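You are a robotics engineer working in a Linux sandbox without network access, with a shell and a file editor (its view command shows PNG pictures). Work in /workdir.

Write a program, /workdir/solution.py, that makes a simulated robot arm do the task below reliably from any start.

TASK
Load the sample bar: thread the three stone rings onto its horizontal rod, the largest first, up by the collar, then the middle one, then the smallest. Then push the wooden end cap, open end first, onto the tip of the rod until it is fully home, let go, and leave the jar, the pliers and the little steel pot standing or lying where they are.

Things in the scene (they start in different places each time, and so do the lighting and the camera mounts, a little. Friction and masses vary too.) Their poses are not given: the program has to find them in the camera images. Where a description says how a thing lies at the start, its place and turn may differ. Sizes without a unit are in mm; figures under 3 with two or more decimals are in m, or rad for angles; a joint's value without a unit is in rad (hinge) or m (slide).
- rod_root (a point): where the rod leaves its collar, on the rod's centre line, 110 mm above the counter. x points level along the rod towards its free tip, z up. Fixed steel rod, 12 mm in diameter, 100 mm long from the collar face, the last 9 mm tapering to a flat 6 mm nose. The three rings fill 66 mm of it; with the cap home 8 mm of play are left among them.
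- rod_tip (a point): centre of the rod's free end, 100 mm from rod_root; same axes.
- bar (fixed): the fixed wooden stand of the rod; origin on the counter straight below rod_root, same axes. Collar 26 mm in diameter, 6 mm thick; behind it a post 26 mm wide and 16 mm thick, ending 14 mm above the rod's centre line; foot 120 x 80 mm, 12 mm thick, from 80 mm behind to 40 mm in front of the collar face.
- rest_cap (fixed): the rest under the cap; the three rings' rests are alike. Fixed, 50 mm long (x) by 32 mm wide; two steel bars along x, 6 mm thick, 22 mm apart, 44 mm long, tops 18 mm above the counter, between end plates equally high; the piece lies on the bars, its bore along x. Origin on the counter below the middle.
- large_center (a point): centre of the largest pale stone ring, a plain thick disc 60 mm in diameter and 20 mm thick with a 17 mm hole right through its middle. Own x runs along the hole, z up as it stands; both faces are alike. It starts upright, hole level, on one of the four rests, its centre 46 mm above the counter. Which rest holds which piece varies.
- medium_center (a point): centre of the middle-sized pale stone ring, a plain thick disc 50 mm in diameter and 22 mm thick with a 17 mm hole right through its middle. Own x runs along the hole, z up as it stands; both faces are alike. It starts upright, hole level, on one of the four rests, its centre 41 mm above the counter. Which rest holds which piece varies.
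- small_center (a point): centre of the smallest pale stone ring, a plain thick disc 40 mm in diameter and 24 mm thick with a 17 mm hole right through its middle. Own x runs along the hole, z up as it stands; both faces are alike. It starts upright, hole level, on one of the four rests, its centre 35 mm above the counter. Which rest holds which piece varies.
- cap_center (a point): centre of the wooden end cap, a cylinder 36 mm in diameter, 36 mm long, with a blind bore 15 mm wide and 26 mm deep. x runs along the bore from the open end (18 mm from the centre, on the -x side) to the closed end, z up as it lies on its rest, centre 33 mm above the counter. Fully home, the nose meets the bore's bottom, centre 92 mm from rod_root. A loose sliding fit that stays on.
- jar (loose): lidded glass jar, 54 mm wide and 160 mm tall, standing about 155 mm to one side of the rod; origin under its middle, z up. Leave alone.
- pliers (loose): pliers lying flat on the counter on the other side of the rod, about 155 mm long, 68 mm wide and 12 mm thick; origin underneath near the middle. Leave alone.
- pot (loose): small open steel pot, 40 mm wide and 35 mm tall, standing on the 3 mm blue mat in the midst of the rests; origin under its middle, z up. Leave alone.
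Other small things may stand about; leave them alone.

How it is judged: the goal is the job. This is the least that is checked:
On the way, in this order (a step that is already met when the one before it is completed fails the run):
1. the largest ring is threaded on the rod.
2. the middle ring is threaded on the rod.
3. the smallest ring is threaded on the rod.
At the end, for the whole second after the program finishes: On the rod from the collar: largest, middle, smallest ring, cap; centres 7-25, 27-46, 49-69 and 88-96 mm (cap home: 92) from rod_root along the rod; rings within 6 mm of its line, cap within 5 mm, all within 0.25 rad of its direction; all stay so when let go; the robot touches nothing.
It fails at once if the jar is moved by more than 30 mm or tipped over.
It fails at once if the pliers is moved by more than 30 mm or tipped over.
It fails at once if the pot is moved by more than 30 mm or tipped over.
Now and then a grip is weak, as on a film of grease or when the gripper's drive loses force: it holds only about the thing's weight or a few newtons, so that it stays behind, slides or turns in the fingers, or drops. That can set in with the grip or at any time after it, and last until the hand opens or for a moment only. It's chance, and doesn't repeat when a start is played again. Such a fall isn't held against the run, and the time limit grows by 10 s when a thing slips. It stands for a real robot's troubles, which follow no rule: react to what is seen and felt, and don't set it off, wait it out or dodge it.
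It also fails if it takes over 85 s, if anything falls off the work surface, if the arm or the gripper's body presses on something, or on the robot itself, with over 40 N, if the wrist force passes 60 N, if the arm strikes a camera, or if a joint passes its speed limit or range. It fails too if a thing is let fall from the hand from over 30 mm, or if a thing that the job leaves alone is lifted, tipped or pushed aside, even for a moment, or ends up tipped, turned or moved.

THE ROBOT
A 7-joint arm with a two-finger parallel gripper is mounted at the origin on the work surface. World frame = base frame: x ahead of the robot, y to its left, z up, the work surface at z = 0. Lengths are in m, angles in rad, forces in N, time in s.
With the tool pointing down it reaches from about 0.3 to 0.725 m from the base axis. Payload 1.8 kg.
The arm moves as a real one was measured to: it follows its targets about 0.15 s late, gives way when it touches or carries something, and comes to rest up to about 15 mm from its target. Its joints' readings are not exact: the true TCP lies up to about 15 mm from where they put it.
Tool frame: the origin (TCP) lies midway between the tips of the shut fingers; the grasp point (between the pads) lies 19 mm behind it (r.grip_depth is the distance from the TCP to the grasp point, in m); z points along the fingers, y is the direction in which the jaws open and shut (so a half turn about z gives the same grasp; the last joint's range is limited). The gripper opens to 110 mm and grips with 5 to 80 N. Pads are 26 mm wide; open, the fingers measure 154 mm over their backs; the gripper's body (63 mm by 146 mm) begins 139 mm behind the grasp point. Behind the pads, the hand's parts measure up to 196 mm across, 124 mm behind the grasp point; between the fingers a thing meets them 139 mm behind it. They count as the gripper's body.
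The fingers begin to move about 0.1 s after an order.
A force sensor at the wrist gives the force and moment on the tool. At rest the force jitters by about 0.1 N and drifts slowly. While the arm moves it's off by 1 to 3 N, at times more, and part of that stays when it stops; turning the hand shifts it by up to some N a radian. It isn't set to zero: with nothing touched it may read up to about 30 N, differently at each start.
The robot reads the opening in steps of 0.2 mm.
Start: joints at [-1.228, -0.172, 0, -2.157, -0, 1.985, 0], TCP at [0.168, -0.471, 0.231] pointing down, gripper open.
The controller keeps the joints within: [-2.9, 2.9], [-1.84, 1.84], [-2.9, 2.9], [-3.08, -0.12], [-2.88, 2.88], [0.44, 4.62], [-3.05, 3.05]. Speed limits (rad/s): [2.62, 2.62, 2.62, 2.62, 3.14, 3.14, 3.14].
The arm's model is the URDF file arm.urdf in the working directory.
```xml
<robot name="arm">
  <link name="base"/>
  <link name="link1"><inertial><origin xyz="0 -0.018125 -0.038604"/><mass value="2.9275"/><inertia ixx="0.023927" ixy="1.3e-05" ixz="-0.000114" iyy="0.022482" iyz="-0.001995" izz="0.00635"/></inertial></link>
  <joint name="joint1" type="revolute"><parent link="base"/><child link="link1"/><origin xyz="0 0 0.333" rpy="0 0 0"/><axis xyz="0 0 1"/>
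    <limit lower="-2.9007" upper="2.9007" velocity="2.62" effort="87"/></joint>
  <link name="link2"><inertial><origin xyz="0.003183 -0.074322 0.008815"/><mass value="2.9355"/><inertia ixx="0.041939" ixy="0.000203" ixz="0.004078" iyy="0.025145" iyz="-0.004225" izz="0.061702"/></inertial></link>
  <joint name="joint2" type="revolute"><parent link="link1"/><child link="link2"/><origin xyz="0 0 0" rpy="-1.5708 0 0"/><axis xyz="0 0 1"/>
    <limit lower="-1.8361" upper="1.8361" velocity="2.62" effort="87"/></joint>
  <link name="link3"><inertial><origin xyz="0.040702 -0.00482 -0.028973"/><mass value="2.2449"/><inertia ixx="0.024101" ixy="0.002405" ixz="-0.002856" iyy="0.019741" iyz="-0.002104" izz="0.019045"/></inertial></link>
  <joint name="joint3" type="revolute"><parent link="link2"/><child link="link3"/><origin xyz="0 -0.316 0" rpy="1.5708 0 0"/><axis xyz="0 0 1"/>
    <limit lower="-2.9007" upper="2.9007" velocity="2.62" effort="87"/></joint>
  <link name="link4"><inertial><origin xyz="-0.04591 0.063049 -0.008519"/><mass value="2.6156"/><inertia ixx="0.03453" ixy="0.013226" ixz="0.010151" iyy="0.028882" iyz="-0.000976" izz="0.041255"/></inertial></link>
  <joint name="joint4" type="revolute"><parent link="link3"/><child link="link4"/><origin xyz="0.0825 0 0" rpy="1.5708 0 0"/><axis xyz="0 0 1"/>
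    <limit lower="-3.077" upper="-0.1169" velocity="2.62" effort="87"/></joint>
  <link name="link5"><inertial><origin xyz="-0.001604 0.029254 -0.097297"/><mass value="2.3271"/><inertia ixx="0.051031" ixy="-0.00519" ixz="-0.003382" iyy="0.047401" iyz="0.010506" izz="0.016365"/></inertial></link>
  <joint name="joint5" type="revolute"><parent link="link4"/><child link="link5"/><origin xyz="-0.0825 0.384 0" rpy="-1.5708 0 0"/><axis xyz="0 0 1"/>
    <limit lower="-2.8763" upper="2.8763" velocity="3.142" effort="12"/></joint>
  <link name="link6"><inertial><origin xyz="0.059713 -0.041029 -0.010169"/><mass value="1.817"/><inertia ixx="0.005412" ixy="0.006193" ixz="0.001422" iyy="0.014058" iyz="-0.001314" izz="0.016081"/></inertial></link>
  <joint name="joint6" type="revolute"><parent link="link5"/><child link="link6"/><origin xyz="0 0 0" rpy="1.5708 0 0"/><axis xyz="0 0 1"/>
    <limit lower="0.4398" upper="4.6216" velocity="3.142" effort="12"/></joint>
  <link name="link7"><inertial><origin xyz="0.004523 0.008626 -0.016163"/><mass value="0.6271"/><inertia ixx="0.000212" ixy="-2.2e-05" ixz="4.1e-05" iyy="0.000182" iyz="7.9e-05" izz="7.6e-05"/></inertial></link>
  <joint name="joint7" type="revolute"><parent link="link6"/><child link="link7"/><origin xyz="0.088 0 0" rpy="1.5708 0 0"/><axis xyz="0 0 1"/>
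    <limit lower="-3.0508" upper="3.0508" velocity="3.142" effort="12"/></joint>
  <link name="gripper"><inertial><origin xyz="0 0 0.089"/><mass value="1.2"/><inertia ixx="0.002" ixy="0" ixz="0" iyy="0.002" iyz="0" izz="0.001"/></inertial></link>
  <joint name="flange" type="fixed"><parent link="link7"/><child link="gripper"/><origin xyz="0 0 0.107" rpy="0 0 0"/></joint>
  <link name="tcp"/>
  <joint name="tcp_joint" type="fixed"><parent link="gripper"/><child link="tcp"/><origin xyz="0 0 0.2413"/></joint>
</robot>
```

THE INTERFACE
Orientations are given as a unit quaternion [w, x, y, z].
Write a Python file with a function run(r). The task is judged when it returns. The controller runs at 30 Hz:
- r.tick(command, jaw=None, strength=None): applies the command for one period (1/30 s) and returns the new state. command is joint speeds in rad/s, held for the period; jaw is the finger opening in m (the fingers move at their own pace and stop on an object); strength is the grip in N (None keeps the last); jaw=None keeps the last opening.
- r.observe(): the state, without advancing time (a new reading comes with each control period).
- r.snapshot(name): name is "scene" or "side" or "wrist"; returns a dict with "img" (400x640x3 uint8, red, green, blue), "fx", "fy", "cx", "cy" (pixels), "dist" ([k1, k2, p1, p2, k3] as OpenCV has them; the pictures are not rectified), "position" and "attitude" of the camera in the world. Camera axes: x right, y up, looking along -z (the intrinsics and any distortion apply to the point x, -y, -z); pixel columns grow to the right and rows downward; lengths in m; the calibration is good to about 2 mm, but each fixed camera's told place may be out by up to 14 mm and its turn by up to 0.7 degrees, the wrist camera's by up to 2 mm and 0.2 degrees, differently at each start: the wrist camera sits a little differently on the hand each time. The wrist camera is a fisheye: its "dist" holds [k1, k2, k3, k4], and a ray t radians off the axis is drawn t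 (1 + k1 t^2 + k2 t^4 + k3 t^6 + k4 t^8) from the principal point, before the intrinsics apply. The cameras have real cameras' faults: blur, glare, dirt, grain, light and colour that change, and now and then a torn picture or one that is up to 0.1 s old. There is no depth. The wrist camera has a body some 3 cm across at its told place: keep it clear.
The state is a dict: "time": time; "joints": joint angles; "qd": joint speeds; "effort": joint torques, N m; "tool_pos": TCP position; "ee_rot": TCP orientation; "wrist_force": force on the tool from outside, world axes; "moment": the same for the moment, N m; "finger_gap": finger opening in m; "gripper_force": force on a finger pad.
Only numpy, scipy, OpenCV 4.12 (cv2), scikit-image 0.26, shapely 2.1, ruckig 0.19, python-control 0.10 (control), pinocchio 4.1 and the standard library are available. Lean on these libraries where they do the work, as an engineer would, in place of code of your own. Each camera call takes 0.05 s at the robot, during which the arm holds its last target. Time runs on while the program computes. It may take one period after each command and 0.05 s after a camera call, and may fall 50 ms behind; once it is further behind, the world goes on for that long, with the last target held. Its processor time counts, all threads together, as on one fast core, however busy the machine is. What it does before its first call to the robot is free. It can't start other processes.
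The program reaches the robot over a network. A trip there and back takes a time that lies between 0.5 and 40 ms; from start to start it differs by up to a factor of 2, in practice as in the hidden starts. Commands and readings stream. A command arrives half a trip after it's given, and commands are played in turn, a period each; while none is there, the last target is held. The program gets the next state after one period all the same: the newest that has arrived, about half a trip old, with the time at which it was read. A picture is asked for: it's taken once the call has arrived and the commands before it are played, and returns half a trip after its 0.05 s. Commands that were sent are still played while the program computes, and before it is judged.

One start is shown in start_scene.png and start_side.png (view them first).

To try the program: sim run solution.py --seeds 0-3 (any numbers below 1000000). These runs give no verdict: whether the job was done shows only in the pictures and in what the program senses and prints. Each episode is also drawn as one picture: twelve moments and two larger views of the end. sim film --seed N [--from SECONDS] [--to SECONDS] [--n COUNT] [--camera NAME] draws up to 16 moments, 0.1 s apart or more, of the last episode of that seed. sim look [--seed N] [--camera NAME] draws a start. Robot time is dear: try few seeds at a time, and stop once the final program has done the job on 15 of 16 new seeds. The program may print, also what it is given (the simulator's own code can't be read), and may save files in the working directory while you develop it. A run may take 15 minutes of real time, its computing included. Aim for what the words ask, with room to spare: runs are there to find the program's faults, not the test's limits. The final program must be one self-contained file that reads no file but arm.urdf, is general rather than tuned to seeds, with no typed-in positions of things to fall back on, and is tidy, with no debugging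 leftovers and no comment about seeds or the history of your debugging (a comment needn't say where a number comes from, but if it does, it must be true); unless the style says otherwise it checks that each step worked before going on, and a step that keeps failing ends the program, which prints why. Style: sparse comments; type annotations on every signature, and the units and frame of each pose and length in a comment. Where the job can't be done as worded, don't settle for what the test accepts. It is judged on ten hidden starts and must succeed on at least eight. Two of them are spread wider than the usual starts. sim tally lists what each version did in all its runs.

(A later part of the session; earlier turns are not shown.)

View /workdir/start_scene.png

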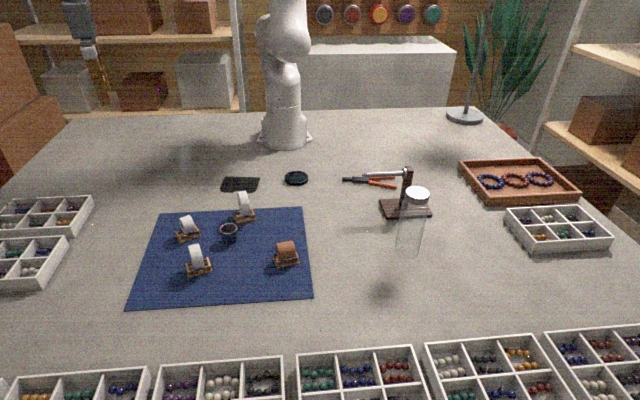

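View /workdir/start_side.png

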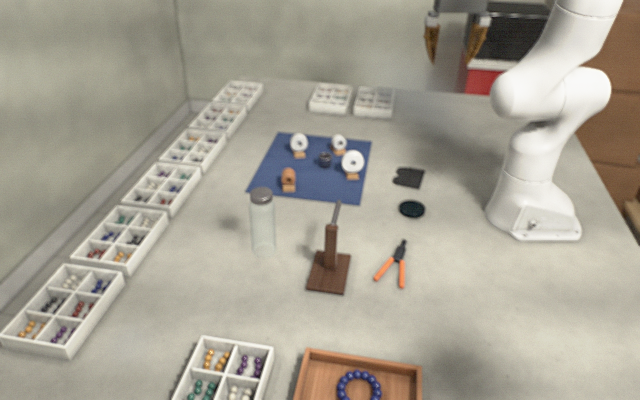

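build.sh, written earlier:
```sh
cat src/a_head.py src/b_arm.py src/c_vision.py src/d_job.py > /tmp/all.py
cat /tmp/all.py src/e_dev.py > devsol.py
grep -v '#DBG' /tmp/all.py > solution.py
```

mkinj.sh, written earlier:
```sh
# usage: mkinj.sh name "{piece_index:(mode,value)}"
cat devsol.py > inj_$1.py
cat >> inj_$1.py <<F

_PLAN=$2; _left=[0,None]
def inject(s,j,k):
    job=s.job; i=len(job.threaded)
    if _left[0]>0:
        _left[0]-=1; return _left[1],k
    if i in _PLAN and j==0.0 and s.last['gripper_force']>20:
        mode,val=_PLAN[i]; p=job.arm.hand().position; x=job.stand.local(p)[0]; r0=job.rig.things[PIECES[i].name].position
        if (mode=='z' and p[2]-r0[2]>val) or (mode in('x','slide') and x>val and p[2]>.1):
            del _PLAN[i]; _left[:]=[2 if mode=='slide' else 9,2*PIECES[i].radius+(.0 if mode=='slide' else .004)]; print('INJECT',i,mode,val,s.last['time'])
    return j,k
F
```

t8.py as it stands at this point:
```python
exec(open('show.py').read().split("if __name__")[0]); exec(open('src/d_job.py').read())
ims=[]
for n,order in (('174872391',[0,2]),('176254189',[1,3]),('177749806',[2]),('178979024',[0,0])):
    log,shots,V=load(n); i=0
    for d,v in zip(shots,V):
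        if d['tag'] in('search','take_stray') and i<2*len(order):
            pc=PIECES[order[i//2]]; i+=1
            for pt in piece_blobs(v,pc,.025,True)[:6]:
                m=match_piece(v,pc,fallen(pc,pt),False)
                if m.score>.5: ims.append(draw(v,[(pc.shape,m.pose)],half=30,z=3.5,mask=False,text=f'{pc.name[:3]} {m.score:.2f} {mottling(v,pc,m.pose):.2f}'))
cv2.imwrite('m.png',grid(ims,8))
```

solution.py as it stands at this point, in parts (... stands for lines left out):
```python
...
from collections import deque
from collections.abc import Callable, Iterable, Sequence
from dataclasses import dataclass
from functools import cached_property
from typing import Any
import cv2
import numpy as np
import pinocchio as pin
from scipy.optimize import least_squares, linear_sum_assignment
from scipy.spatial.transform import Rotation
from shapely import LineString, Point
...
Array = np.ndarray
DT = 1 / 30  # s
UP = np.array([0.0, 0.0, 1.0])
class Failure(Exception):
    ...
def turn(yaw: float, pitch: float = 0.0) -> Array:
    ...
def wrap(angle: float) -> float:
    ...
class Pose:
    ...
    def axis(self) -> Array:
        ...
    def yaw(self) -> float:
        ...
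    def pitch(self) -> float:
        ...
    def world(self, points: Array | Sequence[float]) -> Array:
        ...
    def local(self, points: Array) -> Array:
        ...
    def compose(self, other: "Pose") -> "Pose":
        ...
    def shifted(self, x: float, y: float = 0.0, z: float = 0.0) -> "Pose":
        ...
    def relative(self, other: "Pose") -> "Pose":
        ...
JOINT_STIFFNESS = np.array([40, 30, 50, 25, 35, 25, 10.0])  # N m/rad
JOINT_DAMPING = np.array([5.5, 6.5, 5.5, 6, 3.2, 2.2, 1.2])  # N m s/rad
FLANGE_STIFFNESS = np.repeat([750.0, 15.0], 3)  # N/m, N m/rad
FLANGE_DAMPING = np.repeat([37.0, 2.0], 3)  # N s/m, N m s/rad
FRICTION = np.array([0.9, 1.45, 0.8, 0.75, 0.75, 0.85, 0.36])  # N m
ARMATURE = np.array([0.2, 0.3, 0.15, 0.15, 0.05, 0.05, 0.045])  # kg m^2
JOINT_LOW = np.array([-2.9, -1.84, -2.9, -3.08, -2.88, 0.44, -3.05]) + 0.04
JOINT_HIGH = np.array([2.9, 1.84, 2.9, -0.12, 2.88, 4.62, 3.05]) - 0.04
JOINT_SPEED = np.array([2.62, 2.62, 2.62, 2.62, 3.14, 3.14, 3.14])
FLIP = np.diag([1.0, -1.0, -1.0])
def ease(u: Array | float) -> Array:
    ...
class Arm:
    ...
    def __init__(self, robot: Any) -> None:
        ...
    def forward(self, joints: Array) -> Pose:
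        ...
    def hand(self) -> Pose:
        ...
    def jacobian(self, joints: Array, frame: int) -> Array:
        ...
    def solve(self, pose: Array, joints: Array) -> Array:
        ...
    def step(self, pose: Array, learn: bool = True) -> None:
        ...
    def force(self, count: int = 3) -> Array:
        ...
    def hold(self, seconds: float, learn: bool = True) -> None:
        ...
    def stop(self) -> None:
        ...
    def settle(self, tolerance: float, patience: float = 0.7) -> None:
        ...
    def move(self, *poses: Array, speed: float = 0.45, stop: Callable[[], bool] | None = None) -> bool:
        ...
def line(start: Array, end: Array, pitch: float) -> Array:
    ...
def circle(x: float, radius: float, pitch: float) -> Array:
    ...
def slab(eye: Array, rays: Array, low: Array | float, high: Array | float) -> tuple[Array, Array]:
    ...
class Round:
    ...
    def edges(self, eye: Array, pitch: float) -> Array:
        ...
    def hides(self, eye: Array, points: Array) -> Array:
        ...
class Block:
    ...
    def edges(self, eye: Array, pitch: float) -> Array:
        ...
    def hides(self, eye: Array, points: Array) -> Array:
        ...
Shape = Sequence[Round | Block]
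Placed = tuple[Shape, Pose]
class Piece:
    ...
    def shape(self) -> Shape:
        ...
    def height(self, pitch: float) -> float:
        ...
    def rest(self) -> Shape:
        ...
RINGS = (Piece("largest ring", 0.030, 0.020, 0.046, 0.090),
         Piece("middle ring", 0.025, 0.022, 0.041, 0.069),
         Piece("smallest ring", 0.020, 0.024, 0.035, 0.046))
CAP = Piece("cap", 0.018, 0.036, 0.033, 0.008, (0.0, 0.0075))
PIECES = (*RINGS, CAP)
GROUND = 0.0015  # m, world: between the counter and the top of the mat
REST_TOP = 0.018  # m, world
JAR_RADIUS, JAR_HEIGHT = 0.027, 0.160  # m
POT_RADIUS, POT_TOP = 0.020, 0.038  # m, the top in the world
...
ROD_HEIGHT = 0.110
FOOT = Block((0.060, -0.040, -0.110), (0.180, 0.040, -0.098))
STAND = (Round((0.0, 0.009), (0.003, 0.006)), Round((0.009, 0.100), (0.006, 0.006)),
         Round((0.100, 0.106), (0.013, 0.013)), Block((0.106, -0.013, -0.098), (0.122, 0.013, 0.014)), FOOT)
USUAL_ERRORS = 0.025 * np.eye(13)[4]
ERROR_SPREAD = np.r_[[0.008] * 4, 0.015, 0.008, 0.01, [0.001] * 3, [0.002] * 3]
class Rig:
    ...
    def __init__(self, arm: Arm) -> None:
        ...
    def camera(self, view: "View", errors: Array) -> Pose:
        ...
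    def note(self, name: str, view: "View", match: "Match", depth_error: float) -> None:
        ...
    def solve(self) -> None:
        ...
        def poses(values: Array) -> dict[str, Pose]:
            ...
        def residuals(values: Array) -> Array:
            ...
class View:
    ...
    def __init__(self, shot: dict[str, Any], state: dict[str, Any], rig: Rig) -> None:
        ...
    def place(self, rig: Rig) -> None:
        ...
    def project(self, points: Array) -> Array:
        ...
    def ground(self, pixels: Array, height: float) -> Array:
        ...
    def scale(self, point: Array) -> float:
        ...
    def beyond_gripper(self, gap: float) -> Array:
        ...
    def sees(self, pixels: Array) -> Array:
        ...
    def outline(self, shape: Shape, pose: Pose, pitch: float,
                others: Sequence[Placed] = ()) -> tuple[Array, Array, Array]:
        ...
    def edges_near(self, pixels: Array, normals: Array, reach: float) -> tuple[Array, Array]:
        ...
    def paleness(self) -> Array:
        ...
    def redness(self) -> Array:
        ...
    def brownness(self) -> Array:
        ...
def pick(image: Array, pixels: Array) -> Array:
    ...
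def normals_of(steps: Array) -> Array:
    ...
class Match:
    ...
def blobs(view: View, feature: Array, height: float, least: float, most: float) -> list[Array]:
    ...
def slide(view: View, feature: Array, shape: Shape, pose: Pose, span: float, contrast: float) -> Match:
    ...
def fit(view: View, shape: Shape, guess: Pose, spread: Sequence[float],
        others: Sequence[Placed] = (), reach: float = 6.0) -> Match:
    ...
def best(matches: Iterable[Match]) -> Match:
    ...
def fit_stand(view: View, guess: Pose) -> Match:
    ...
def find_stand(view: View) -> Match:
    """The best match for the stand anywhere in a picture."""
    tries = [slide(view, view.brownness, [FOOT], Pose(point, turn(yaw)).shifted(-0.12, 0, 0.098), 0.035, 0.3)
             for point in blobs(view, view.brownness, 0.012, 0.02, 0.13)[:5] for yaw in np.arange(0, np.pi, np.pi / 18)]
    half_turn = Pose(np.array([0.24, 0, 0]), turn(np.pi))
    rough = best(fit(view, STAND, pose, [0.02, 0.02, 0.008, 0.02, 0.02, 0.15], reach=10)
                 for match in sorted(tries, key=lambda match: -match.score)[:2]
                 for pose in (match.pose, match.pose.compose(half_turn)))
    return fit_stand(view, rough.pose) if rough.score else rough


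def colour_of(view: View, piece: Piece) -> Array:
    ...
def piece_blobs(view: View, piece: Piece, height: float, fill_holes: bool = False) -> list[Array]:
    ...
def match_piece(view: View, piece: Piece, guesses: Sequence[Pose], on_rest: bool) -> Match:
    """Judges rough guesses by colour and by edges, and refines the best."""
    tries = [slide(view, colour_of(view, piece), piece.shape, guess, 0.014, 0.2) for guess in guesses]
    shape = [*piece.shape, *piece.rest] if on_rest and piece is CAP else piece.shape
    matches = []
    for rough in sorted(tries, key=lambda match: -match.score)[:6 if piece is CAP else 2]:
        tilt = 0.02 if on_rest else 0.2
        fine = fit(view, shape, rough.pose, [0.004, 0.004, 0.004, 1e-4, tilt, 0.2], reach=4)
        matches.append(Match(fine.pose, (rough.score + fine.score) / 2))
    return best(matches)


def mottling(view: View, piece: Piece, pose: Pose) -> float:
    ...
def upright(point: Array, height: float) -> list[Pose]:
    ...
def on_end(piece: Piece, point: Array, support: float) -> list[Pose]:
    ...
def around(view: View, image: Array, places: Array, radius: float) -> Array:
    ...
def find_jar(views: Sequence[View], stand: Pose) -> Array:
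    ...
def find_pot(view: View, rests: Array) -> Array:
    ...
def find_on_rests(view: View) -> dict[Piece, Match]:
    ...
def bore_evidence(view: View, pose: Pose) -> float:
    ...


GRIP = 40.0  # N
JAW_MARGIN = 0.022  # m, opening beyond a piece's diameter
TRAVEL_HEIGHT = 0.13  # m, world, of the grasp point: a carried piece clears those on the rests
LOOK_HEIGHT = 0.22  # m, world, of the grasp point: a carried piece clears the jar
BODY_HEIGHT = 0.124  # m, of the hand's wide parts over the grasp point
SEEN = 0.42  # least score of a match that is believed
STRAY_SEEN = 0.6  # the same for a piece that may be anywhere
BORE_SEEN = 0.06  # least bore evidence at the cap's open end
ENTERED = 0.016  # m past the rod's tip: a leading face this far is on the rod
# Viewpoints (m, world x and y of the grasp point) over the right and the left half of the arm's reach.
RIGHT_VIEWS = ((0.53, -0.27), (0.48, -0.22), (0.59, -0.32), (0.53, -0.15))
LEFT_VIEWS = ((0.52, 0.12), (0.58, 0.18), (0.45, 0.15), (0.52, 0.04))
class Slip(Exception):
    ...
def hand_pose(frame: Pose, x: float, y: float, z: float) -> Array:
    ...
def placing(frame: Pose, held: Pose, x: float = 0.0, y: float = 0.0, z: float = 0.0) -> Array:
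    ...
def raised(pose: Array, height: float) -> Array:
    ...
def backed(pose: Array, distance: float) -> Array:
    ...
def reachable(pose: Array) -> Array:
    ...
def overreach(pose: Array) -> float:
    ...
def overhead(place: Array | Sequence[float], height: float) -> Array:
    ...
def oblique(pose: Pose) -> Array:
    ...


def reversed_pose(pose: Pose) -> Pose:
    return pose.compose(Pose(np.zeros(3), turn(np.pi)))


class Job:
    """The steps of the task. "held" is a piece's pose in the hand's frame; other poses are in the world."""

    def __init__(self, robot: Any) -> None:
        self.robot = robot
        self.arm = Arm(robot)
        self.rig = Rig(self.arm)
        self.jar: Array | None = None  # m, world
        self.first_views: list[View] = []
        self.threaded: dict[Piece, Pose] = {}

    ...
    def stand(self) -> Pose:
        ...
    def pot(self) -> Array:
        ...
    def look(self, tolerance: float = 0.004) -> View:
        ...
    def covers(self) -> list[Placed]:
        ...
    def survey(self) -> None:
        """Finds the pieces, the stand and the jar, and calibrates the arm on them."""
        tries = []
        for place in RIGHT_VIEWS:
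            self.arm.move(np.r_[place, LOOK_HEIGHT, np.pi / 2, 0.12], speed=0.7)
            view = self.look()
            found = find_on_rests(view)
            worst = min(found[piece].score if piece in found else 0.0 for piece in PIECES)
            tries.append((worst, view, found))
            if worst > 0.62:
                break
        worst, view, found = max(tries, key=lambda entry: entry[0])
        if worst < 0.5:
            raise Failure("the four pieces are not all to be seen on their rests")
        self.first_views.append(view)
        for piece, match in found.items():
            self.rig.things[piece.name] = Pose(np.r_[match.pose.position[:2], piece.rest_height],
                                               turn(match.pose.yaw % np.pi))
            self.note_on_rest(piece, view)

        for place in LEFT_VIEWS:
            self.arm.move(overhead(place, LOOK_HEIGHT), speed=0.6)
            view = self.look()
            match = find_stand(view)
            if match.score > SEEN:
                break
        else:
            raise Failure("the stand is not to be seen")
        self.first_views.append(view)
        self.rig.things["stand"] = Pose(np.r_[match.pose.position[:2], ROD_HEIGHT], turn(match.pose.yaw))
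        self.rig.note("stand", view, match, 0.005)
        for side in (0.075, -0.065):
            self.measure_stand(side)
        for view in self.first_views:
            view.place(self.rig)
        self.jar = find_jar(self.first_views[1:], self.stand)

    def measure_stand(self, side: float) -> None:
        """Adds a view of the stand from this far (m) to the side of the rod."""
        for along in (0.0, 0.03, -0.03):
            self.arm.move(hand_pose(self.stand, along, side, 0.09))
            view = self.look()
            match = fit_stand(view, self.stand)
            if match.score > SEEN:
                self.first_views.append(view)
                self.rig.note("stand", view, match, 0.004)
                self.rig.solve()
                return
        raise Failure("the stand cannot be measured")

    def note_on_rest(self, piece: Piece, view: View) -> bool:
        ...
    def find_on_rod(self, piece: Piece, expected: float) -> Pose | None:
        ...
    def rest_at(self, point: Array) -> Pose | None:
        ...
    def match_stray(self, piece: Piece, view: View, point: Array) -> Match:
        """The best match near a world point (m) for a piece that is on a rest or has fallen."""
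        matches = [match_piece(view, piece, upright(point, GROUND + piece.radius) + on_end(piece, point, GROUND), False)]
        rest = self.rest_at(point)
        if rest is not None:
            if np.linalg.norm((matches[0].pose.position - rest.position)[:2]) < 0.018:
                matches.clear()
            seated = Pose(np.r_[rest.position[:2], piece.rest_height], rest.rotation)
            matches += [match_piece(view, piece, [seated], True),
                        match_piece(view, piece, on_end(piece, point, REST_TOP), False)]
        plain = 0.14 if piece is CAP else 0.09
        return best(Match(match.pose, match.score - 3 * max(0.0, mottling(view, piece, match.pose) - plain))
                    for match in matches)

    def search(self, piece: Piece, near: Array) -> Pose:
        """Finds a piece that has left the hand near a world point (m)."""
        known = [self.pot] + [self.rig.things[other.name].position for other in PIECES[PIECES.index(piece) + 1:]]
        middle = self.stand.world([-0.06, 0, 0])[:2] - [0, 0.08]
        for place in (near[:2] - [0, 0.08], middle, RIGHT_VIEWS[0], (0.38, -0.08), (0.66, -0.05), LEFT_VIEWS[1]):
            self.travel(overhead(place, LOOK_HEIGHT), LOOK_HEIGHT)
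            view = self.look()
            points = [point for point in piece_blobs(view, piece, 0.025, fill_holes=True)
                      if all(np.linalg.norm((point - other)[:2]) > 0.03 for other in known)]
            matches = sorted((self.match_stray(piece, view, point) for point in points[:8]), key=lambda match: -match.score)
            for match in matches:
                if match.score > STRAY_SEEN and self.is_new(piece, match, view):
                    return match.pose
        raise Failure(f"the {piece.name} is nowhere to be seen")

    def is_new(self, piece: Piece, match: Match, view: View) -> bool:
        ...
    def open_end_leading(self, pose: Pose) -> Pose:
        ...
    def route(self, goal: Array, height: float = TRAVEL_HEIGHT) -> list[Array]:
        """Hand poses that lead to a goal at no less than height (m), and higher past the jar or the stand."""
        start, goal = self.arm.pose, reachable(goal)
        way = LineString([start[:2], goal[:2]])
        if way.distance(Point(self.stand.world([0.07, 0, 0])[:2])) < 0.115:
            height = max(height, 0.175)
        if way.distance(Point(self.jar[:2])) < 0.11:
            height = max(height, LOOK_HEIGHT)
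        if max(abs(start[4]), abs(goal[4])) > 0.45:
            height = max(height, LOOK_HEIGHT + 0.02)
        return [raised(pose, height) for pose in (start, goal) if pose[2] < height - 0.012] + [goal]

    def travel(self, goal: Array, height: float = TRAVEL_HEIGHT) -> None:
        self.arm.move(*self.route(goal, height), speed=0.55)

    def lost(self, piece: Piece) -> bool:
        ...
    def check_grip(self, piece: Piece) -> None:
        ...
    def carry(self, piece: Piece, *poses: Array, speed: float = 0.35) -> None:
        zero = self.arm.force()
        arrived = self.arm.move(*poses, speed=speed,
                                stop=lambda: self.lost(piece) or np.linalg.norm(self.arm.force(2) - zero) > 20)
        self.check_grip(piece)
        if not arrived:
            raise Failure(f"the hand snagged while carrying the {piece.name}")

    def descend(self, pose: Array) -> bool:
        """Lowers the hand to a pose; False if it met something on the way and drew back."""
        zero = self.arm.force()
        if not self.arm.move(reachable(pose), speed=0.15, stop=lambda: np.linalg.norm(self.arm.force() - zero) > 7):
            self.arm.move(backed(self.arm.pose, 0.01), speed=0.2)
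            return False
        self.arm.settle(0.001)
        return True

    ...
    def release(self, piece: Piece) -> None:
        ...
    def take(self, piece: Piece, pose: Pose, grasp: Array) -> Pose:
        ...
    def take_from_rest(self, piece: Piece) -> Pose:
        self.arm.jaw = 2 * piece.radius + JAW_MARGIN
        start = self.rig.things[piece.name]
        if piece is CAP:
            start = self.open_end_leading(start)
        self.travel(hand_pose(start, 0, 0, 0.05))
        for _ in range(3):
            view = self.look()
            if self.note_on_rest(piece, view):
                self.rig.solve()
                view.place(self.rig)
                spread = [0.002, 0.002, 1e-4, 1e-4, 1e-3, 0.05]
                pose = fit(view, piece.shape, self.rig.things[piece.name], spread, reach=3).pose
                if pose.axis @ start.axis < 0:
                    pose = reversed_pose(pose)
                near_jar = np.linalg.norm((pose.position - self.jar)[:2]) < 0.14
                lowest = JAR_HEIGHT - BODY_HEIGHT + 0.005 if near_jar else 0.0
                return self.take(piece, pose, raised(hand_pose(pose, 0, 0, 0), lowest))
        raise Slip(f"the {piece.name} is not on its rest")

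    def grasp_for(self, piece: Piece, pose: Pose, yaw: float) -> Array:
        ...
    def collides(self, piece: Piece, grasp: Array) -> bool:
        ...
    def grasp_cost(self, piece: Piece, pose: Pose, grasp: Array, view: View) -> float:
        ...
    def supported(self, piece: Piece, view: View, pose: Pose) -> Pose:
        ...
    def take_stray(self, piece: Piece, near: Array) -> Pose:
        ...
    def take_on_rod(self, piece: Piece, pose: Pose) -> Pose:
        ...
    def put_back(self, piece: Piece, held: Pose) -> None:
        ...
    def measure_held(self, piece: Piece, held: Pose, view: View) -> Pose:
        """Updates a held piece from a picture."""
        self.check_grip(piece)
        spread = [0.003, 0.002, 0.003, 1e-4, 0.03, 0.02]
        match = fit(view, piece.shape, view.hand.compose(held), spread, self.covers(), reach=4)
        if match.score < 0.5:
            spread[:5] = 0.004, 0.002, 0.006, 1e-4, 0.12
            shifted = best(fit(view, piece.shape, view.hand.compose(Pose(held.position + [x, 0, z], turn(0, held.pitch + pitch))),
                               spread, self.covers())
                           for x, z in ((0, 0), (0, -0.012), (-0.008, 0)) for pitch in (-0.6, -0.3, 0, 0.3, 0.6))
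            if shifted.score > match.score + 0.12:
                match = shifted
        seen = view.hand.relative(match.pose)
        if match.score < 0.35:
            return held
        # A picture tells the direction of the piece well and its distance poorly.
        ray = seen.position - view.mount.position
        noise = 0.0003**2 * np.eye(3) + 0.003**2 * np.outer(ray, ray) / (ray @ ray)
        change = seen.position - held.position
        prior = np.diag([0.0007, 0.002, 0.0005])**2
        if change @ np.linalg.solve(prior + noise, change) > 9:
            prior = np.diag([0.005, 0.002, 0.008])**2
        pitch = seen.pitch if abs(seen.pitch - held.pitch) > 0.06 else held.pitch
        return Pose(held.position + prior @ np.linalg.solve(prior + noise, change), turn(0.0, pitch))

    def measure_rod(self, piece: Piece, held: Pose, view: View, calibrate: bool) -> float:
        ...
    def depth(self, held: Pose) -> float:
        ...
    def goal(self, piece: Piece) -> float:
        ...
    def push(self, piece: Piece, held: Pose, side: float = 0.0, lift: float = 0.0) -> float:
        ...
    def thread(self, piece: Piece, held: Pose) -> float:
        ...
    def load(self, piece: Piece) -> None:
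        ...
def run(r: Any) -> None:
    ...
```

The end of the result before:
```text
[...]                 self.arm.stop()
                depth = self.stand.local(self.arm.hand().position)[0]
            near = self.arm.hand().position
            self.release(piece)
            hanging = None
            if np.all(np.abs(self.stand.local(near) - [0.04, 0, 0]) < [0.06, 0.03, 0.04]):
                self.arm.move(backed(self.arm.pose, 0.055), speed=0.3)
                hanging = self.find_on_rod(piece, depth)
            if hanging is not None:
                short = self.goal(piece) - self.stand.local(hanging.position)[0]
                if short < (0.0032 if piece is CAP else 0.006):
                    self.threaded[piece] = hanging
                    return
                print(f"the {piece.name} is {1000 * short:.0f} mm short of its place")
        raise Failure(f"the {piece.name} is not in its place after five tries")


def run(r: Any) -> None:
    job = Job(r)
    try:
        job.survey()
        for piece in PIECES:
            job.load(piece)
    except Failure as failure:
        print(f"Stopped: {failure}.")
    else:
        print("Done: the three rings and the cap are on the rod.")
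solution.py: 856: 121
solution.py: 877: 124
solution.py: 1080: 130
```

```bash
cd /workdir; python3 - <<'E'
def sub(s,a,b):
    assert a in s,a
    return s.replace(a,b)
d=open('src/d_job.py').read()
d=sub(d,"SEEN = 0.42","SEEN = 0.38")
d=sub(d,'''        matches = [match_piece(view, piece, upright(point, GROUND + piece.radius) + on_end(piece, point, GROUND), False)]
''','''        fallen = upright(point, GROUND + piece.radius) + on_end(piece, point, GROUND)
        matches = [match_piece(view, piece, fallen, False)]
''')
d=sub(d,'''            matches = sorted((self.match_stray(piece, view, point) for point in points[:8]), key=lambda match: -match.score)
''','''            matches = ranked(self.match_stray(piece, view, point) for point in points[:8])
''')
d=sub(d,'''            spread[:5] = 0.004, 0.002, 0.006, 1e-4, 0.12
            shifted = best(fit(view, piece.shape, view.hand.compose(Pose(held.position + [x, 0, z], turn(0, held.pitch + pitch))),
                               spread, self.covers())
                           for x, z in ((0, 0), (0, -0.012), (-0.008, 0)) for pitch in (-0.6, -0.3, 0, 0.3, 0.6))
''','''            slips = [Pose(held.position + [x, 0, z], turn(0, held.pitch + pitch))
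                     for x, z in ((0, 0), (0, -0.012), (-0.008, 0)) for pitch in (-0.6, -0.3, 0, 0.3, 0.6)]
            spread = [0.004, 0.002, 0.006, 1e-4, 0.12, 0.02]
            shifted = best(fit(view, piece.shape, view.hand.compose(slip), spread, self.covers()) for slip in slips)
''')
d=sub(d,"        if match.score < 0.5:\n            slips","        if match.score < 0.58:\n            slips")
d=sub(d,'''        if piece is CAP:
            start = self.open_end_leading(start)
''','''        if piece is CAP:
            start = self.open_end_leading(start)
        elif start.yaw % (2 * np.pi) - np.arctan2(start.position[1], start.position[0]) > 2.8:
            start = reversed_pose(start)  # the last joint would be near its limit
''')
d=sub(d,"            if match.score > SEEN:\n                break\n        else:","            if match.score > SEEN + 0.04:\n                break\n        else:")
d=sub(d,'''        """Hand poses that lead to a goal at no less than height (m), and higher past the jar or the stand."""''','''        """Hand poses (m, rad, world) to a goal at no less than height (m), higher past the jar or the stand."""''')
d=sub(d,'''        self.arm.move(*self.route(goal, height), speed=0.55)''','''        """Moves the empty hand to a hand pose (m, rad, world) at no less than height (m)."""
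        self.arm.move(*self.route(goal, height), speed=0.55)''')
d=sub(d,'''        zero = self.arm.force()
        arrived''','''        """Moves a held piece through hand poses (m, rad, world); speed in m/s."""
        zero = self.arm.force()
        arrived''')
d=sub(d,"Lowers the hand to a pose; False","Lowers the hand to a pose (m, rad, world); False")
d=sub(d,'''    """The steps of the task. "held" is a piece's pose in the hand's frame; other poses are in the world."""''','''    """The steps of the task.

    "held" is a piece's pose in the hand's frame, "grasp" a hand pose in the world, and every other pose is
    in the world too (m, rad). "side" and "lift" are offsets (m) along y and z of the stand's frame.
    """''')
open('src/d_job.py','w').write(d)
v=open('src/c_vision.py').read()
v=sub(v,"def best(",'''def ranked(matches: Iterable[Match]) -> list[Match]:
    return sorted(matches, key=lambda match: -match.score)


def best(''')
v=sub(v,"for match in sorted(tries, key=lambda match: -match.score)[:2]\n                 for pose","for match in ranked(tries)[:2] for pose")
v=sub(v,"sorted(tries, key=lambda match: -match.score)[:6","ranked(tries)[:6")
open('src/c_vision.py','w').write(v)
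E
sh build.sh; sed -i "s/\[1 if mode=='slide'/[2 if mode=='slide'/; s/(.002 if mode=='slide'/(-.002 if mode=='slide'/" mkinj.sh
sh mkinj.sh a "{0:('slide',-0.08),1:('slide',-0.05),2:('slide',-0.05),3:('slide',-0.05)}"
cat devsol.py > inj_b.py; cat >> inj_b.py <<'E'

_push=Job.push; _n=[0]
def _p(s,piece,held,side=0.,lift=0.):
    _n[0]+=1
    return _push(s,piece,held,side+(.011 if _n[0]<=4 else 0),lift) if not (_n[0]<=4 and s.arm.move(placing(s.stand,held,s.depth(held),side+.011,lift),speed=.1) is None) else 0
Job.push=_p
_oe=Job.open_end_leading
Job.open_end_leading=lambda s,p:_oe(s,reversed_pose(p))
E
(sim run inj_a.py --seeds 40; sim run inj_b.py --seeds 41) > out.txt; grep -v '^     \(rest\|cal\|rod\)\|found' out.txt | cut -c1-200; sed -n '1,/^class Rig/p' solution.py
```

```text
seed 40: ran (57.27 s, 1.85 s of it while the program computed)
  peaks (forces smoothed over 0.04 s; joint_speed as a share of its limit): {'wrist_N': 7.89, 'joint_speed': 0.55}
  printed:
    log 194449778
    stand 0.53 [0.431 0.309 0.094] 1.2
    jar [ 0.086 -0.158  0.05 ]
     grip 0.0572 39.9
    INJECT 0 slide -0.08 14.5667
     held 0.65 [-0.3 -0.   0.2] [-0.8  4.2 -0.4] 0.0 0.014
     push 88.4 [90.1  0.1  0. ] peak [0.7 0.5 0.5] at [88.4  0.4 -1. ]
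     held 0.76 [-0.5  4.   0.2] [-0.6  4.4  0.3] 0.0 0.009
     on rod 0.79 [88.7 -0.3 -2.5] 0.01 t 19.9333
     grip 0.0473 42.4
    INJECT 1 slide -0.05 27.9
     held 0.62 [-0.1  0.  -0.8] [-1.3  4.5 -2.7] 0.0 0.022
     push 65.0 [65.2 -0.   0. ] peak [1.2 0.4 0.5] at [65.   0.3 -0.5]
     held 0.84 [-0.5  4.2 -0.7] [-0.9  4.6 -2.3] 0.0 -0.003
     on rod 0.78 [66.4 -0.2 -2.5] -0.04 t 32.7417
     grip 0.037 40.0
    INJECT 2 slide -0.05 39.7167
      wide 0.56 0.57
     held 0.56 [-0.3  0.  -0.7] [-0.5  3.6 -1.3] 0.0 0.031
     push 42.9 [42.4  0.   0. ] peak [0.9 0.4 0.5] at [42.9  0.1 -0.4]
     held 0.73 [-0.3  3.4 -0.7] [-0.1  5.1 -1.1] 0.0 -0.002
     on rod 0.62 [44.1 -0.3 -2.5] -0.0 t 44.4
     bore 0.23
     grip 0.0324 40.0
    INJECT 3 slide -0.05 50.7583
     held 0.66 [-0.1  0.  -0.7] [-1.   3.7 -2.3] 0.001 0.017
     push 7.3 [13.6  0.   0. ] peak [5.  0.8 1.5] at [ 7.3 -0.  -1.3]
     held 0.68 [-0.3  3.5 -0.6] [-0.7  3.9 -1.8] 0.001 0.008
     on rod 0.72 [ 5.9 -0.1 -1.5] -0.06 t 55.7833
    Done: the three rings and the cap are on the rod.
seed 40 drawn, picture: /workdir/pics/film_32_40.png
1 run
seed 41: stopped at 85.00 s: out of time (85.0 s, 2.2 s of it while the program computed)
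  peaks (forces smoothed over 0.04 s; joint_speed as a share of its limit): {'wrist_N': 15.23, 'joint_speed': 0.94}
  printed:
    log 195803608
    stand 0.51 [0.632 0.251 0.113] 1.83
    jar [ 0.02  -0.155  0.05 ]
     grip 0.0572 42.7
     held 0.81 [0.3 0.  0.3] [-0.4  1.1 -1.1] -0.0 -0.003
     push -10.6 [-3.3 11.2  0. ] peak [5.2 0.3 0.5] at [-10.6  11.8   1.2]
    the largest ring did not go onto the rod
     held 0.82 [0.1 0.9 0.2] [-0.3  1.1 -1. ] -0.0 -0.002
     push -10.5 [-2.8 11.2  0. ] peak [5.9 0.5 0.8] at [-10.5  11.4   0.5]
    the largest ring did not go onto the rod
     held 0.82 [0.1 1.  0.2] [-0.3  1.1 -1. ] -0.0 -0.002
     push -10.7 [-3.5 11.2  4. ] peak [5.2 0.3 1. ] at [-10.7  12.1   5.3]
    the largest ring did not go onto the rod
     held 0.81 [0.1 1.  0.2] [-0.3  1.1 -1.1] -0.0 -0.002
     push -10.8 [-3.6 11.1 -4. ] peak [5.3 0.3 0.3] at [-10.8  10.7  -3.8]
    the largest ring did not go onto the rod
    the largest ring is back on its rest
      t 35.15
     search [(0.95, array([ 0.531, -0.241,  0.047]), 0.0), (0.45, array([ 0.615, -0.331,  0.031]), 0.18), (0.41, array([ 0.385, -0.064,  0.028]), 0.37), (0.3, array([ 0.385, -0.016,  0.029]), 0.37), (
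     stray 0.83 [ 0.5306 -0.2408  0.0451] 1.72 0.01
     support [ 0.5306 -0.2407  0.0448] 0.0 0.046
     grasp [ 0.5306 -0.2405  0.046 ] [ 0.531 -0.241  0.046  1.72   0.   ] 0.74 t 38.8333
     grip 0.0563 39.9
     held 0.79 [0.3 0.  0.6] [-1.   1.5 -2.5] 0.003 -0.002
     push 89.1 [90.3  0.1  0. ] peak [1.8 0.7 0.5] at [89.1  0.1 -0.1]
     held 0.72 [0.1 1.2 0.5] [-0.6  1.6 -1.5] 0.003 -0.003
     on rod 0.67 [89.1  0.2 -2.5] -0.0 t 49.6583
     grip 0.0473 39.3
     held 0.74 [-0.  -0.   0.2] [-1.3  1.  -3. ] 0.0 0.001
     push 65.7 [66.3  0.1  0. ] peak [1.6 0.4 0.5] at [65.7  0.3  0. ]
     held 0.69 [-0.1  0.7  0.1] [-1.3  1.  -3.9] 0.0 -0.031
     on rod 0.63 [66.2 -0.  -2.5] 0.03 t 60.9333
     grip 0.037 39.3
     held 0.69 [0.  0.  0.4] [-0.2 -0.2 -0.4] 0.0 0.011
     push 44.0 [43.2  0.1  0. ] peak [1.  0.6 0.3] at [44.   0.2  0.2]
     held 0.69 [ 0.1 -0.2  0.3] [-0.7  1.5 -2. ] 0.0 -0.022
     on rod 0.67 [44.2 -0.  -2.5] 0.01 t 73.1833
     bore -0.03
     bore 0.3
     grip 0.0324 40.0
seed 41 drawn, picture: /workdir/pics/film_33_41.png
1 run
"""Threads three stone rings and an end cap onto the rod of a sample bar.

Lengths are in m, angles in rad, forces in N, times in s. "World" is the robot's base frame.
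Everything is found with the wrist camera, by fitting known shapes to the pictures' edges. The same
fits, of things whose heights are known, calibrate the joint readings and the camera's mount.
"""
from collections import deque
from collections.abc import Callable, Iterable, Sequence
from dataclasses import dataclass
from functools import cached_property
from typing import Any

import cv2
import numpy as np
import pinocchio as pin
from scipy.optimize import least_squares, linear_sum_assignment
from scipy.spatial.transform import Rotation
from shapely import LineString, Point

cv2.setNumThreads(1)
Array = np.ndarray
DT = 1 / 30  # s
UP = np.array([0.0, 0.0, 1.0])


class Failure(Exception):
    """A step that did not work."""


def turn(yaw: float, pitch: float = 0.0) -> Array:
    """Rotation whose x axis has this heading and dips by pitch (rad, world)."""
    return Rotation.from_euler("ZY", [yaw, pitch]).as_matrix()


def wrap(angle: float) -> float:
    return (angle + np.pi) % (2 * np.pi) - np.pi


@dataclass(frozen=True)
class Pose:
    """A frame in the world: position in m, and rotation."""
    position: Array
    rotation: Array

    @property
    def axis(self) -> Array:
        return self.rotation[:, 0]

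    @property
    def yaw(self) -> float:
        return float(np.arctan2(self.axis[1], self.axis[0]))

    @property
    def pitch(self) -> float:
        return float(np.arctan2(-self.axis[2], np.hypot(*self.axis[:2])))

    def world(self, points: Array | Sequence[float]) -> Array:
        return np.asarray(points) @ self.rotation.T + self.position

    def local(self, points: Array) -> Array:
        return (points - self.position) @ self.rotation

    def compose(self, other: "Pose") -> "Pose":
        return Pose(self.world(other.position), self.rotation @ other.rotation)

    def shifted(self, x: float, y: float = 0.0, z: float = 0.0) -> "Pose":
        """This frame moved along its own axes (m)."""
        return Pose(self.world([x, y, z]), self.rotation)

    def relative(self, other: "Pose") -> "Pose":
        return Pose(self.local(other.position), self.rotation.T @ other.rotation)


# The arm's own impedance law and its friction, fitted to logged joint torques.
JOINT_STIFFNESS = np.array([40, 30, 50, 25, 35, 25, 10.0])  # N m/rad
JOINT_DAMPING = np.array([5.5, 6.5, 5.5, 6, 3.2, 2.2, 1.2])  # N m s/rad
FLANGE_STIFFNESS = np.repeat([750.0, 15.0], 3)  # N/m, N m/rad
FLANGE_DAMPING = np.repeat([37.0, 2.0], 3)  # N s/m, N m s/rad
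FRICTION = np.array([0.9, 1.45, 0.8, 0.75, 0.75, 0.85, 0.36])  # N m
ARMATURE = np.array([0.2, 0.3, 0.15, 0.15, 0.05, 0.05, 0.045])  # kg m^2
JOINT_LOW = np.array([-2.9, -1.84, -2.9, -3.08, -2.88, 0.44, -3.05]) + 0.04
JOINT_HIGH = np.array([2.9, 1.84, 2.9, -0.12, 2.88, 4.62, 3.05]) - 0.04
JOINT_SPEED = np.array([2.62, 2.62, 2.62, 2.62, 3.14, 3.14, 3.14])
FLIP = np.diag([1.0, -1.0, -1.0])


def ease(u: Array | float) -> Array:
    u = np.clip(u, 0.0, 1.0)
    return u**3 * (10 - 15 * u + 6 * u * u)


class Arm:
    """Tracks a hand pose [x, y, z, yaw, pitch] of the grasp point (m, rad, world).

    With pitch 0 the fingers point down and the tool's x axis, the camera's side, has heading yaw.
    """

    def __init__(self, robot: Any) -> None:
        self.model = pin.buildModelFromUrdf("arm.urdf")
        self.model.armature[:] = ARMATURE
        tcp = self.model.frames[self.model.getFrameId("tcp")]
        grasp = tcp.placement * pin.SE3(np.eye(3), -robot.grip_depth * UP)
        self.grasp_frame = self.model.addFrame(
            pin.Frame("grasp", tcp.parentJoint, grasp, pin.FrameType.OP_FRAME))
        self.flange_frame = self.model.getFrameId("gripper")
        self.data = self.model.createData()
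        self.robot = robot
        self.state = robot.observe()
        self.target = self.state["joints"].copy()
        self.plan = deque([self.target.copy()] * 4, maxlen=4)
        self.offsets = np.zeros(7)  # rad, true joint angles less their readings
        self.blend = np.zeros(7)  # rad, the offsets as eased into the motion
        self.trim = np.array([0, -0.7, 0, 0.4, 0, 0, 0.0])  # N m, integral term
        self.forces = deque([self.state["wrist_force"]], maxlen=8)
        self.pose = np.r_[self.hand().position, self.hand().yaw, 0.0]
        self.stride = np.zeros(5)  # the pose's latest change
        self.jaw: float | None = None  # m
        self.strength: float | None = None

    def forward(self, joints: Array) -> Pose:
        """The hand's frame in the world: at the grasp point, z towards the wrist."""
        pin.framesForwardKinematics(self.model, self.data, joints)
        frame = self.data.oMf[self.grasp_frame]
        return Pose(frame.translation.copy(), frame.rotation @ FLIP)

    def hand(self) -> Pose:
        return self.forward(self.state["joints"] + self.offsets)

    def jacobian(self, joints: Array, frame: int) -> Array:
        return pin.computeFrameJacobian(self.model, self.data, joints, frame, pin.LOCAL_WORLD_ALIGNED)

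    def solve(self, pose: Array, joints: Array) -> Array:
        """Joint angles near the given ones for a hand pose, with joint 3 drawn towards zero."""
        goal = turn(pose[3], pose[4])
        for _ in range(3):
            hand = self.forward(joints + self.blend)
            jac = self.jacobian(joints, self.grasp_frame)
            inverse = jac.T @ np.linalg.inv(jac @ jac.T + 1e-5 * np.eye(6))
            error = np.r_[pose[:3] - hand.position, pin.log3(goal @ hand.rotation.T)]
            relax = -joints[2] * np.eye(7)[2]
            joints = joints + inverse @ error + relax - inverse @ (jac @ relax)
        return np.clip(joints, JOINT_LOW, JOINT_HIGH)

    def step(self, pose: Array, learn: bool = True) -> None:
        """One period towards a hand pose, offsetting the target to cancel lag and friction."""
        self.stride, self.pose = pose - self.pose, pose.copy()
        self.blend += np.clip(0.25 * (self.offsets - self.blend), -0.002, 0.002)
        self.plan.append(self.solve(pose, self.plan[-1]))
        after, now, before = self.plan[-1], self.plan[-2], self.plan[-3]
        speed, accel = (after - before) / (2 * DT), (after - 2 * now + before) / DT**2
        error = 0.7 * before + 0.3 * self.plan[-4] - self.state["joints"]
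        jac = self.jacobian(now, self.flange_frame)
        stiffness = np.diag(JOINT_STIFFNESS) + jac.T @ (FLANGE_STIFFNESS[:, None] * jac)
        damping = np.diag(JOINT_DAMPING) + jac.T @ (FLANGE_DAMPING[:, None] * jac)
        if learn:
            self.trim = np.clip(self.trim + 2.5 * DT * stiffness @ np.clip(error, -0.004, 0.004), -3, 3)
        torque = (damping @ speed + pin.crba(self.model, self.data, now) @ np.clip(accel, -8, 8) + self.trim
                  + 0.88 * FRICTION * np.tanh((speed + 12 * error) / 0.006))
        target = np.clip(now + 0.4 * error + np.linalg.solve(stiffness, torque), JOINT_LOW, JOINT_HIGH)
        command = np.clip((target - self.target) / DT, -0.85 * JOINT_SPEED, 0.85 * JOINT_SPEED)
        self.target += command * DT
        self.state = self.robot.tick(command, self.jaw, self.strength)
        self.forces.append(self.state["wrist_force"])

    def force(self, count: int = 3) -> Array:
        """Mean of the latest wrist force readings (N, world), not zeroed."""
        return np.mean(list(self.forces)[-count:], axis=0)

    def hold(self, seconds: float, learn: bool = True) -> None:
        for _ in range(round(seconds / DT)):
            self.step(self.pose, learn)

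    def stop(self) -> None:
        """Brakes smoothly from a move that was cut short."""
        stride = self.stride
        for share in np.linspace(1, 0, 7)[1:]:
            self.step(self.pose + share * stride, learn=False)

    def settle(self, tolerance: float, patience: float = 0.7) -> None:
        """Waits, up to patience (s), until the hand is at rest within tolerance (m) of its pose."""
        trail = [self.hand().position]
        for _ in range(round(patience / DT)):
            self.step(self.pose)
            trail.append(self.hand().position)
            if (len(trail) > 3 and np.linalg.norm(trail[-1] - trail[-4]) < 0.0004
                    and np.linalg.norm(trail[-1] - self.pose[:3]) < tolerance):
                return

    def move(self, *poses: Array, speed: float = 0.45, stop: Callable[[], bool] | None = None) -> bool:
        """Moves through hand poses, rounding the corners; speed in m/s. False if stop() cut it short."""
        start = self.pose.copy()
        legs = np.diff([start, *poses], axis=0)
        lengths, angles = np.linalg.norm(legs[:, :3], axis=1), np.linalg.norm(legs[:, 3:], axis=1)
        times = np.max([1.875 * lengths / speed, np.sqrt(5.8 * lengths / (3.5 * speed)), 0.95 * angles,
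                        np.sqrt(angles), np.full(len(legs), 0.25)], axis=0)
        begins = np.r_[0, np.cumsum(times[:-1] - 0.45 * np.minimum(times[:-1], times[1:]))]
        for clock in np.arange(DT, begins[-1] + times[-1] + DT, DT):
            self.step(start + ease((clock - begins) / times) @ legs)
            if stop is not None and stop():
                return False
        return True


def line(start: Array, end: Array, pitch: float) -> Array:
    """Rows of [point, tangent], about pitch (m) apart."""
    length = np.linalg.norm(end - start)
    count = max(1, round(length / pitch))
    share = (np.arange(count)[:, None] + 0.5) / count
    return np.c_[start + share * (end - start), np.tile((end - start) / length, (count, 1))]


def circle(x: float, radius: float, pitch: float) -> Array:
    """Rows of [point, tangent] around the x axis, about pitch (m) apart."""
    angle = np.linspace(0, 2 * np.pi, max(8, round(2 * np.pi * radius / pitch)), endpoint=False)
    cos, sin = np.cos(angle), np.sin(angle)
    return np.c_[np.full_like(cos, x), radius * cos, radius * sin, 0 * cos, -sin, cos]


def slab(eye: Array, rays: Array, low: Array | float, high: Array | float) -> tuple[Array, Array]:
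    """Where rays enter and leave the space between two planes, as shares of their length."""
    near, far = (low - eye) / (rays + 1e-12), (high - eye) / (rays + 1e-12)
    return np.minimum(near, far), np.maximum(near, far)


@dataclass(frozen=True)
class Round:
    """A cylinder or cone along the x axis of a thing's frame; each pair is (-x end, +x end), in m."""
    ends: tuple[float, float]
    radii: tuple[float, float]
    holes: tuple[float, float] = (0.0, 0.0)

    def edges(self, eye: Array, pitch: float) -> Array:
        rows = []
        for end, radius, hole, sign in zip(self.ends, self.radii, self.holes, (-1, 1)):
            rim = circle(end, radius, pitch)
            if sign * (eye[0] - end) > 0:
                rows += [rim, circle(end, hole, pitch)] if hole else [rim]
            else:
                rows.append(rim[rim[:, 1:3] @ eye[1:] > radius**2])
        reach = np.hypot(eye[1], eye[2])
        if reach > max(self.radii):
            for sign in (-1, 1):
                angle = np.arctan2(eye[2], eye[1]) + sign * np.arccos(max(self.radii) / reach)
                corners = np.c_[self.ends, np.outer(self.radii, [np.cos(angle), np.sin(angle)])]
                rows.append(line(corners[0], corners[1], pitch))
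        return np.vstack(rows)

    def hides(self, eye: Array, points: Array) -> Array:
        rays = points - eye
        near, far = slab(eye[0], rays[:, 0], *self.ends)
        square = (rays[:, 1:]**2).sum(axis=1)
        middle = -(rays[:, 1:] @ eye[1:]) / square
        half = np.sqrt(np.maximum(middle**2 - (eye[1:] @ eye[1:] - max(self.radii)**2) / square, 0))
        return np.maximum(near, middle - half) < np.minimum(np.minimum(far, middle + half), 0.997)


@dataclass(frozen=True)
class Block:
    """A box between two corners (m, the thing's frame)."""
    low: tuple[float, float, float]
    high: tuple[float, float, float]

    def edges(self, eye: Array, pitch: float) -> Array:
        bounds = np.array([self.low, self.high])
        facing = np.array([eye < bounds[0], eye > bounds[1]])
        rows = []
        for along, one, two in ((0, 1, 2), (1, 0, 2), (2, 0, 1)):
            for i, j in np.ndindex(2, 2):
                if facing[i, one] or facing[j, two]:
                    corners = bounds.copy()
                    corners[:, one], corners[:, two] = bounds[i, one], bounds[j, two]
                    rows.append(line(corners[0], corners[1], pitch))
        return np.vstack(rows)

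    def hides(self, eye: Array, points: Array) -> Array:
        near, far = slab(eye, points - eye, np.array(self.low), np.array(self.high))
        return near.max(axis=1) < np.minimum(far.min(axis=1), 0.997)


Shape = Sequence[Round | Block]
Placed = tuple[Shape, Pose]


@dataclass(frozen=True)
class Piece:
    """A thing to thread. Its frame is at its centre, x along the bore towards the end that leads."""
    name: str
    radius: float  # m
    length: float  # m
    rest_height: float  # m, of its centre above the counter
    home: float  # m, of its centre from the rod's tip towards the collar
    holes: tuple[float, float] = (0.0085, 0.0085)  # m, radii at the trailing and the leading end

    @property
    def shape(self) -> Shape:
        """As it looks: its rounded edges make it seem a little smaller."""
        half, radius = self.length / 2 - 0.0003, self.radius - 0.0004
        return [Round((-half, half), (radius, radius), self.holes)]

    def height(self, pitch: float) -> float:
        """Height (m) of its centre over a flat support when its bore dips by pitch (rad)."""
        return self.radius * np.cos(pitch) + self.length / 2 * abs(np.sin(pitch))

    @property
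    def rest(self) -> Shape:
        top = REST_TOP - self.rest_height
        return [Block((x, -0.016, top - 0.015), (x + 0.003, 0.016, top)) for x in (-0.025, 0.022)]


RINGS = (Piece("largest ring", 0.030, 0.020, 0.046, 0.090),
         Piece("middle ring", 0.025, 0.022, 0.041, 0.069),
         Piece("smallest ring", 0.020, 0.024, 0.035, 0.046))
CAP = Piece("cap", 0.018, 0.036, 0.033, 0.008, (0.0, 0.0075))
PIECES = (*RINGS, CAP)

GROUND = 0.0015  # m, world: between the counter and the top of the mat
REST_TOP = 0.018  # m, world
JAR_RADIUS, JAR_HEIGHT = 0.027, 0.160  # m
POT_RADIUS, POT_TOP = 0.020, 0.038  # m, the top in the world

# The stand's frame is at the rod's tip, x along the rod towards the collar, z up; lengths in m.
ROD_HEIGHT = 0.110
FOOT = Block((0.060, -0.040, -0.110), (0.180, 0.040, -0.098))
STAND = (Round((0.0, 0.009), (0.003, 0.006)), Round((0.009, 0.100), (0.006, 0.006)),
         Round((0.100, 0.106), (0.013, 0.013)), Block((0.106, -0.013, -0.098), (0.122, 0.013, 0.014)), FOOT)


# Joint offsets (rad), then the camera mount's shift (m) and turn (rad). Joint 5 reads low on this arm.
USUAL_ERRORS = 0.025 * np.eye(13)[4]
ERROR_SPREAD = np.r_[[0.008] * 4, 0.015, 0.008, 0.01, [0.001] * 3, [0.002] * 3]


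class Rig:
```

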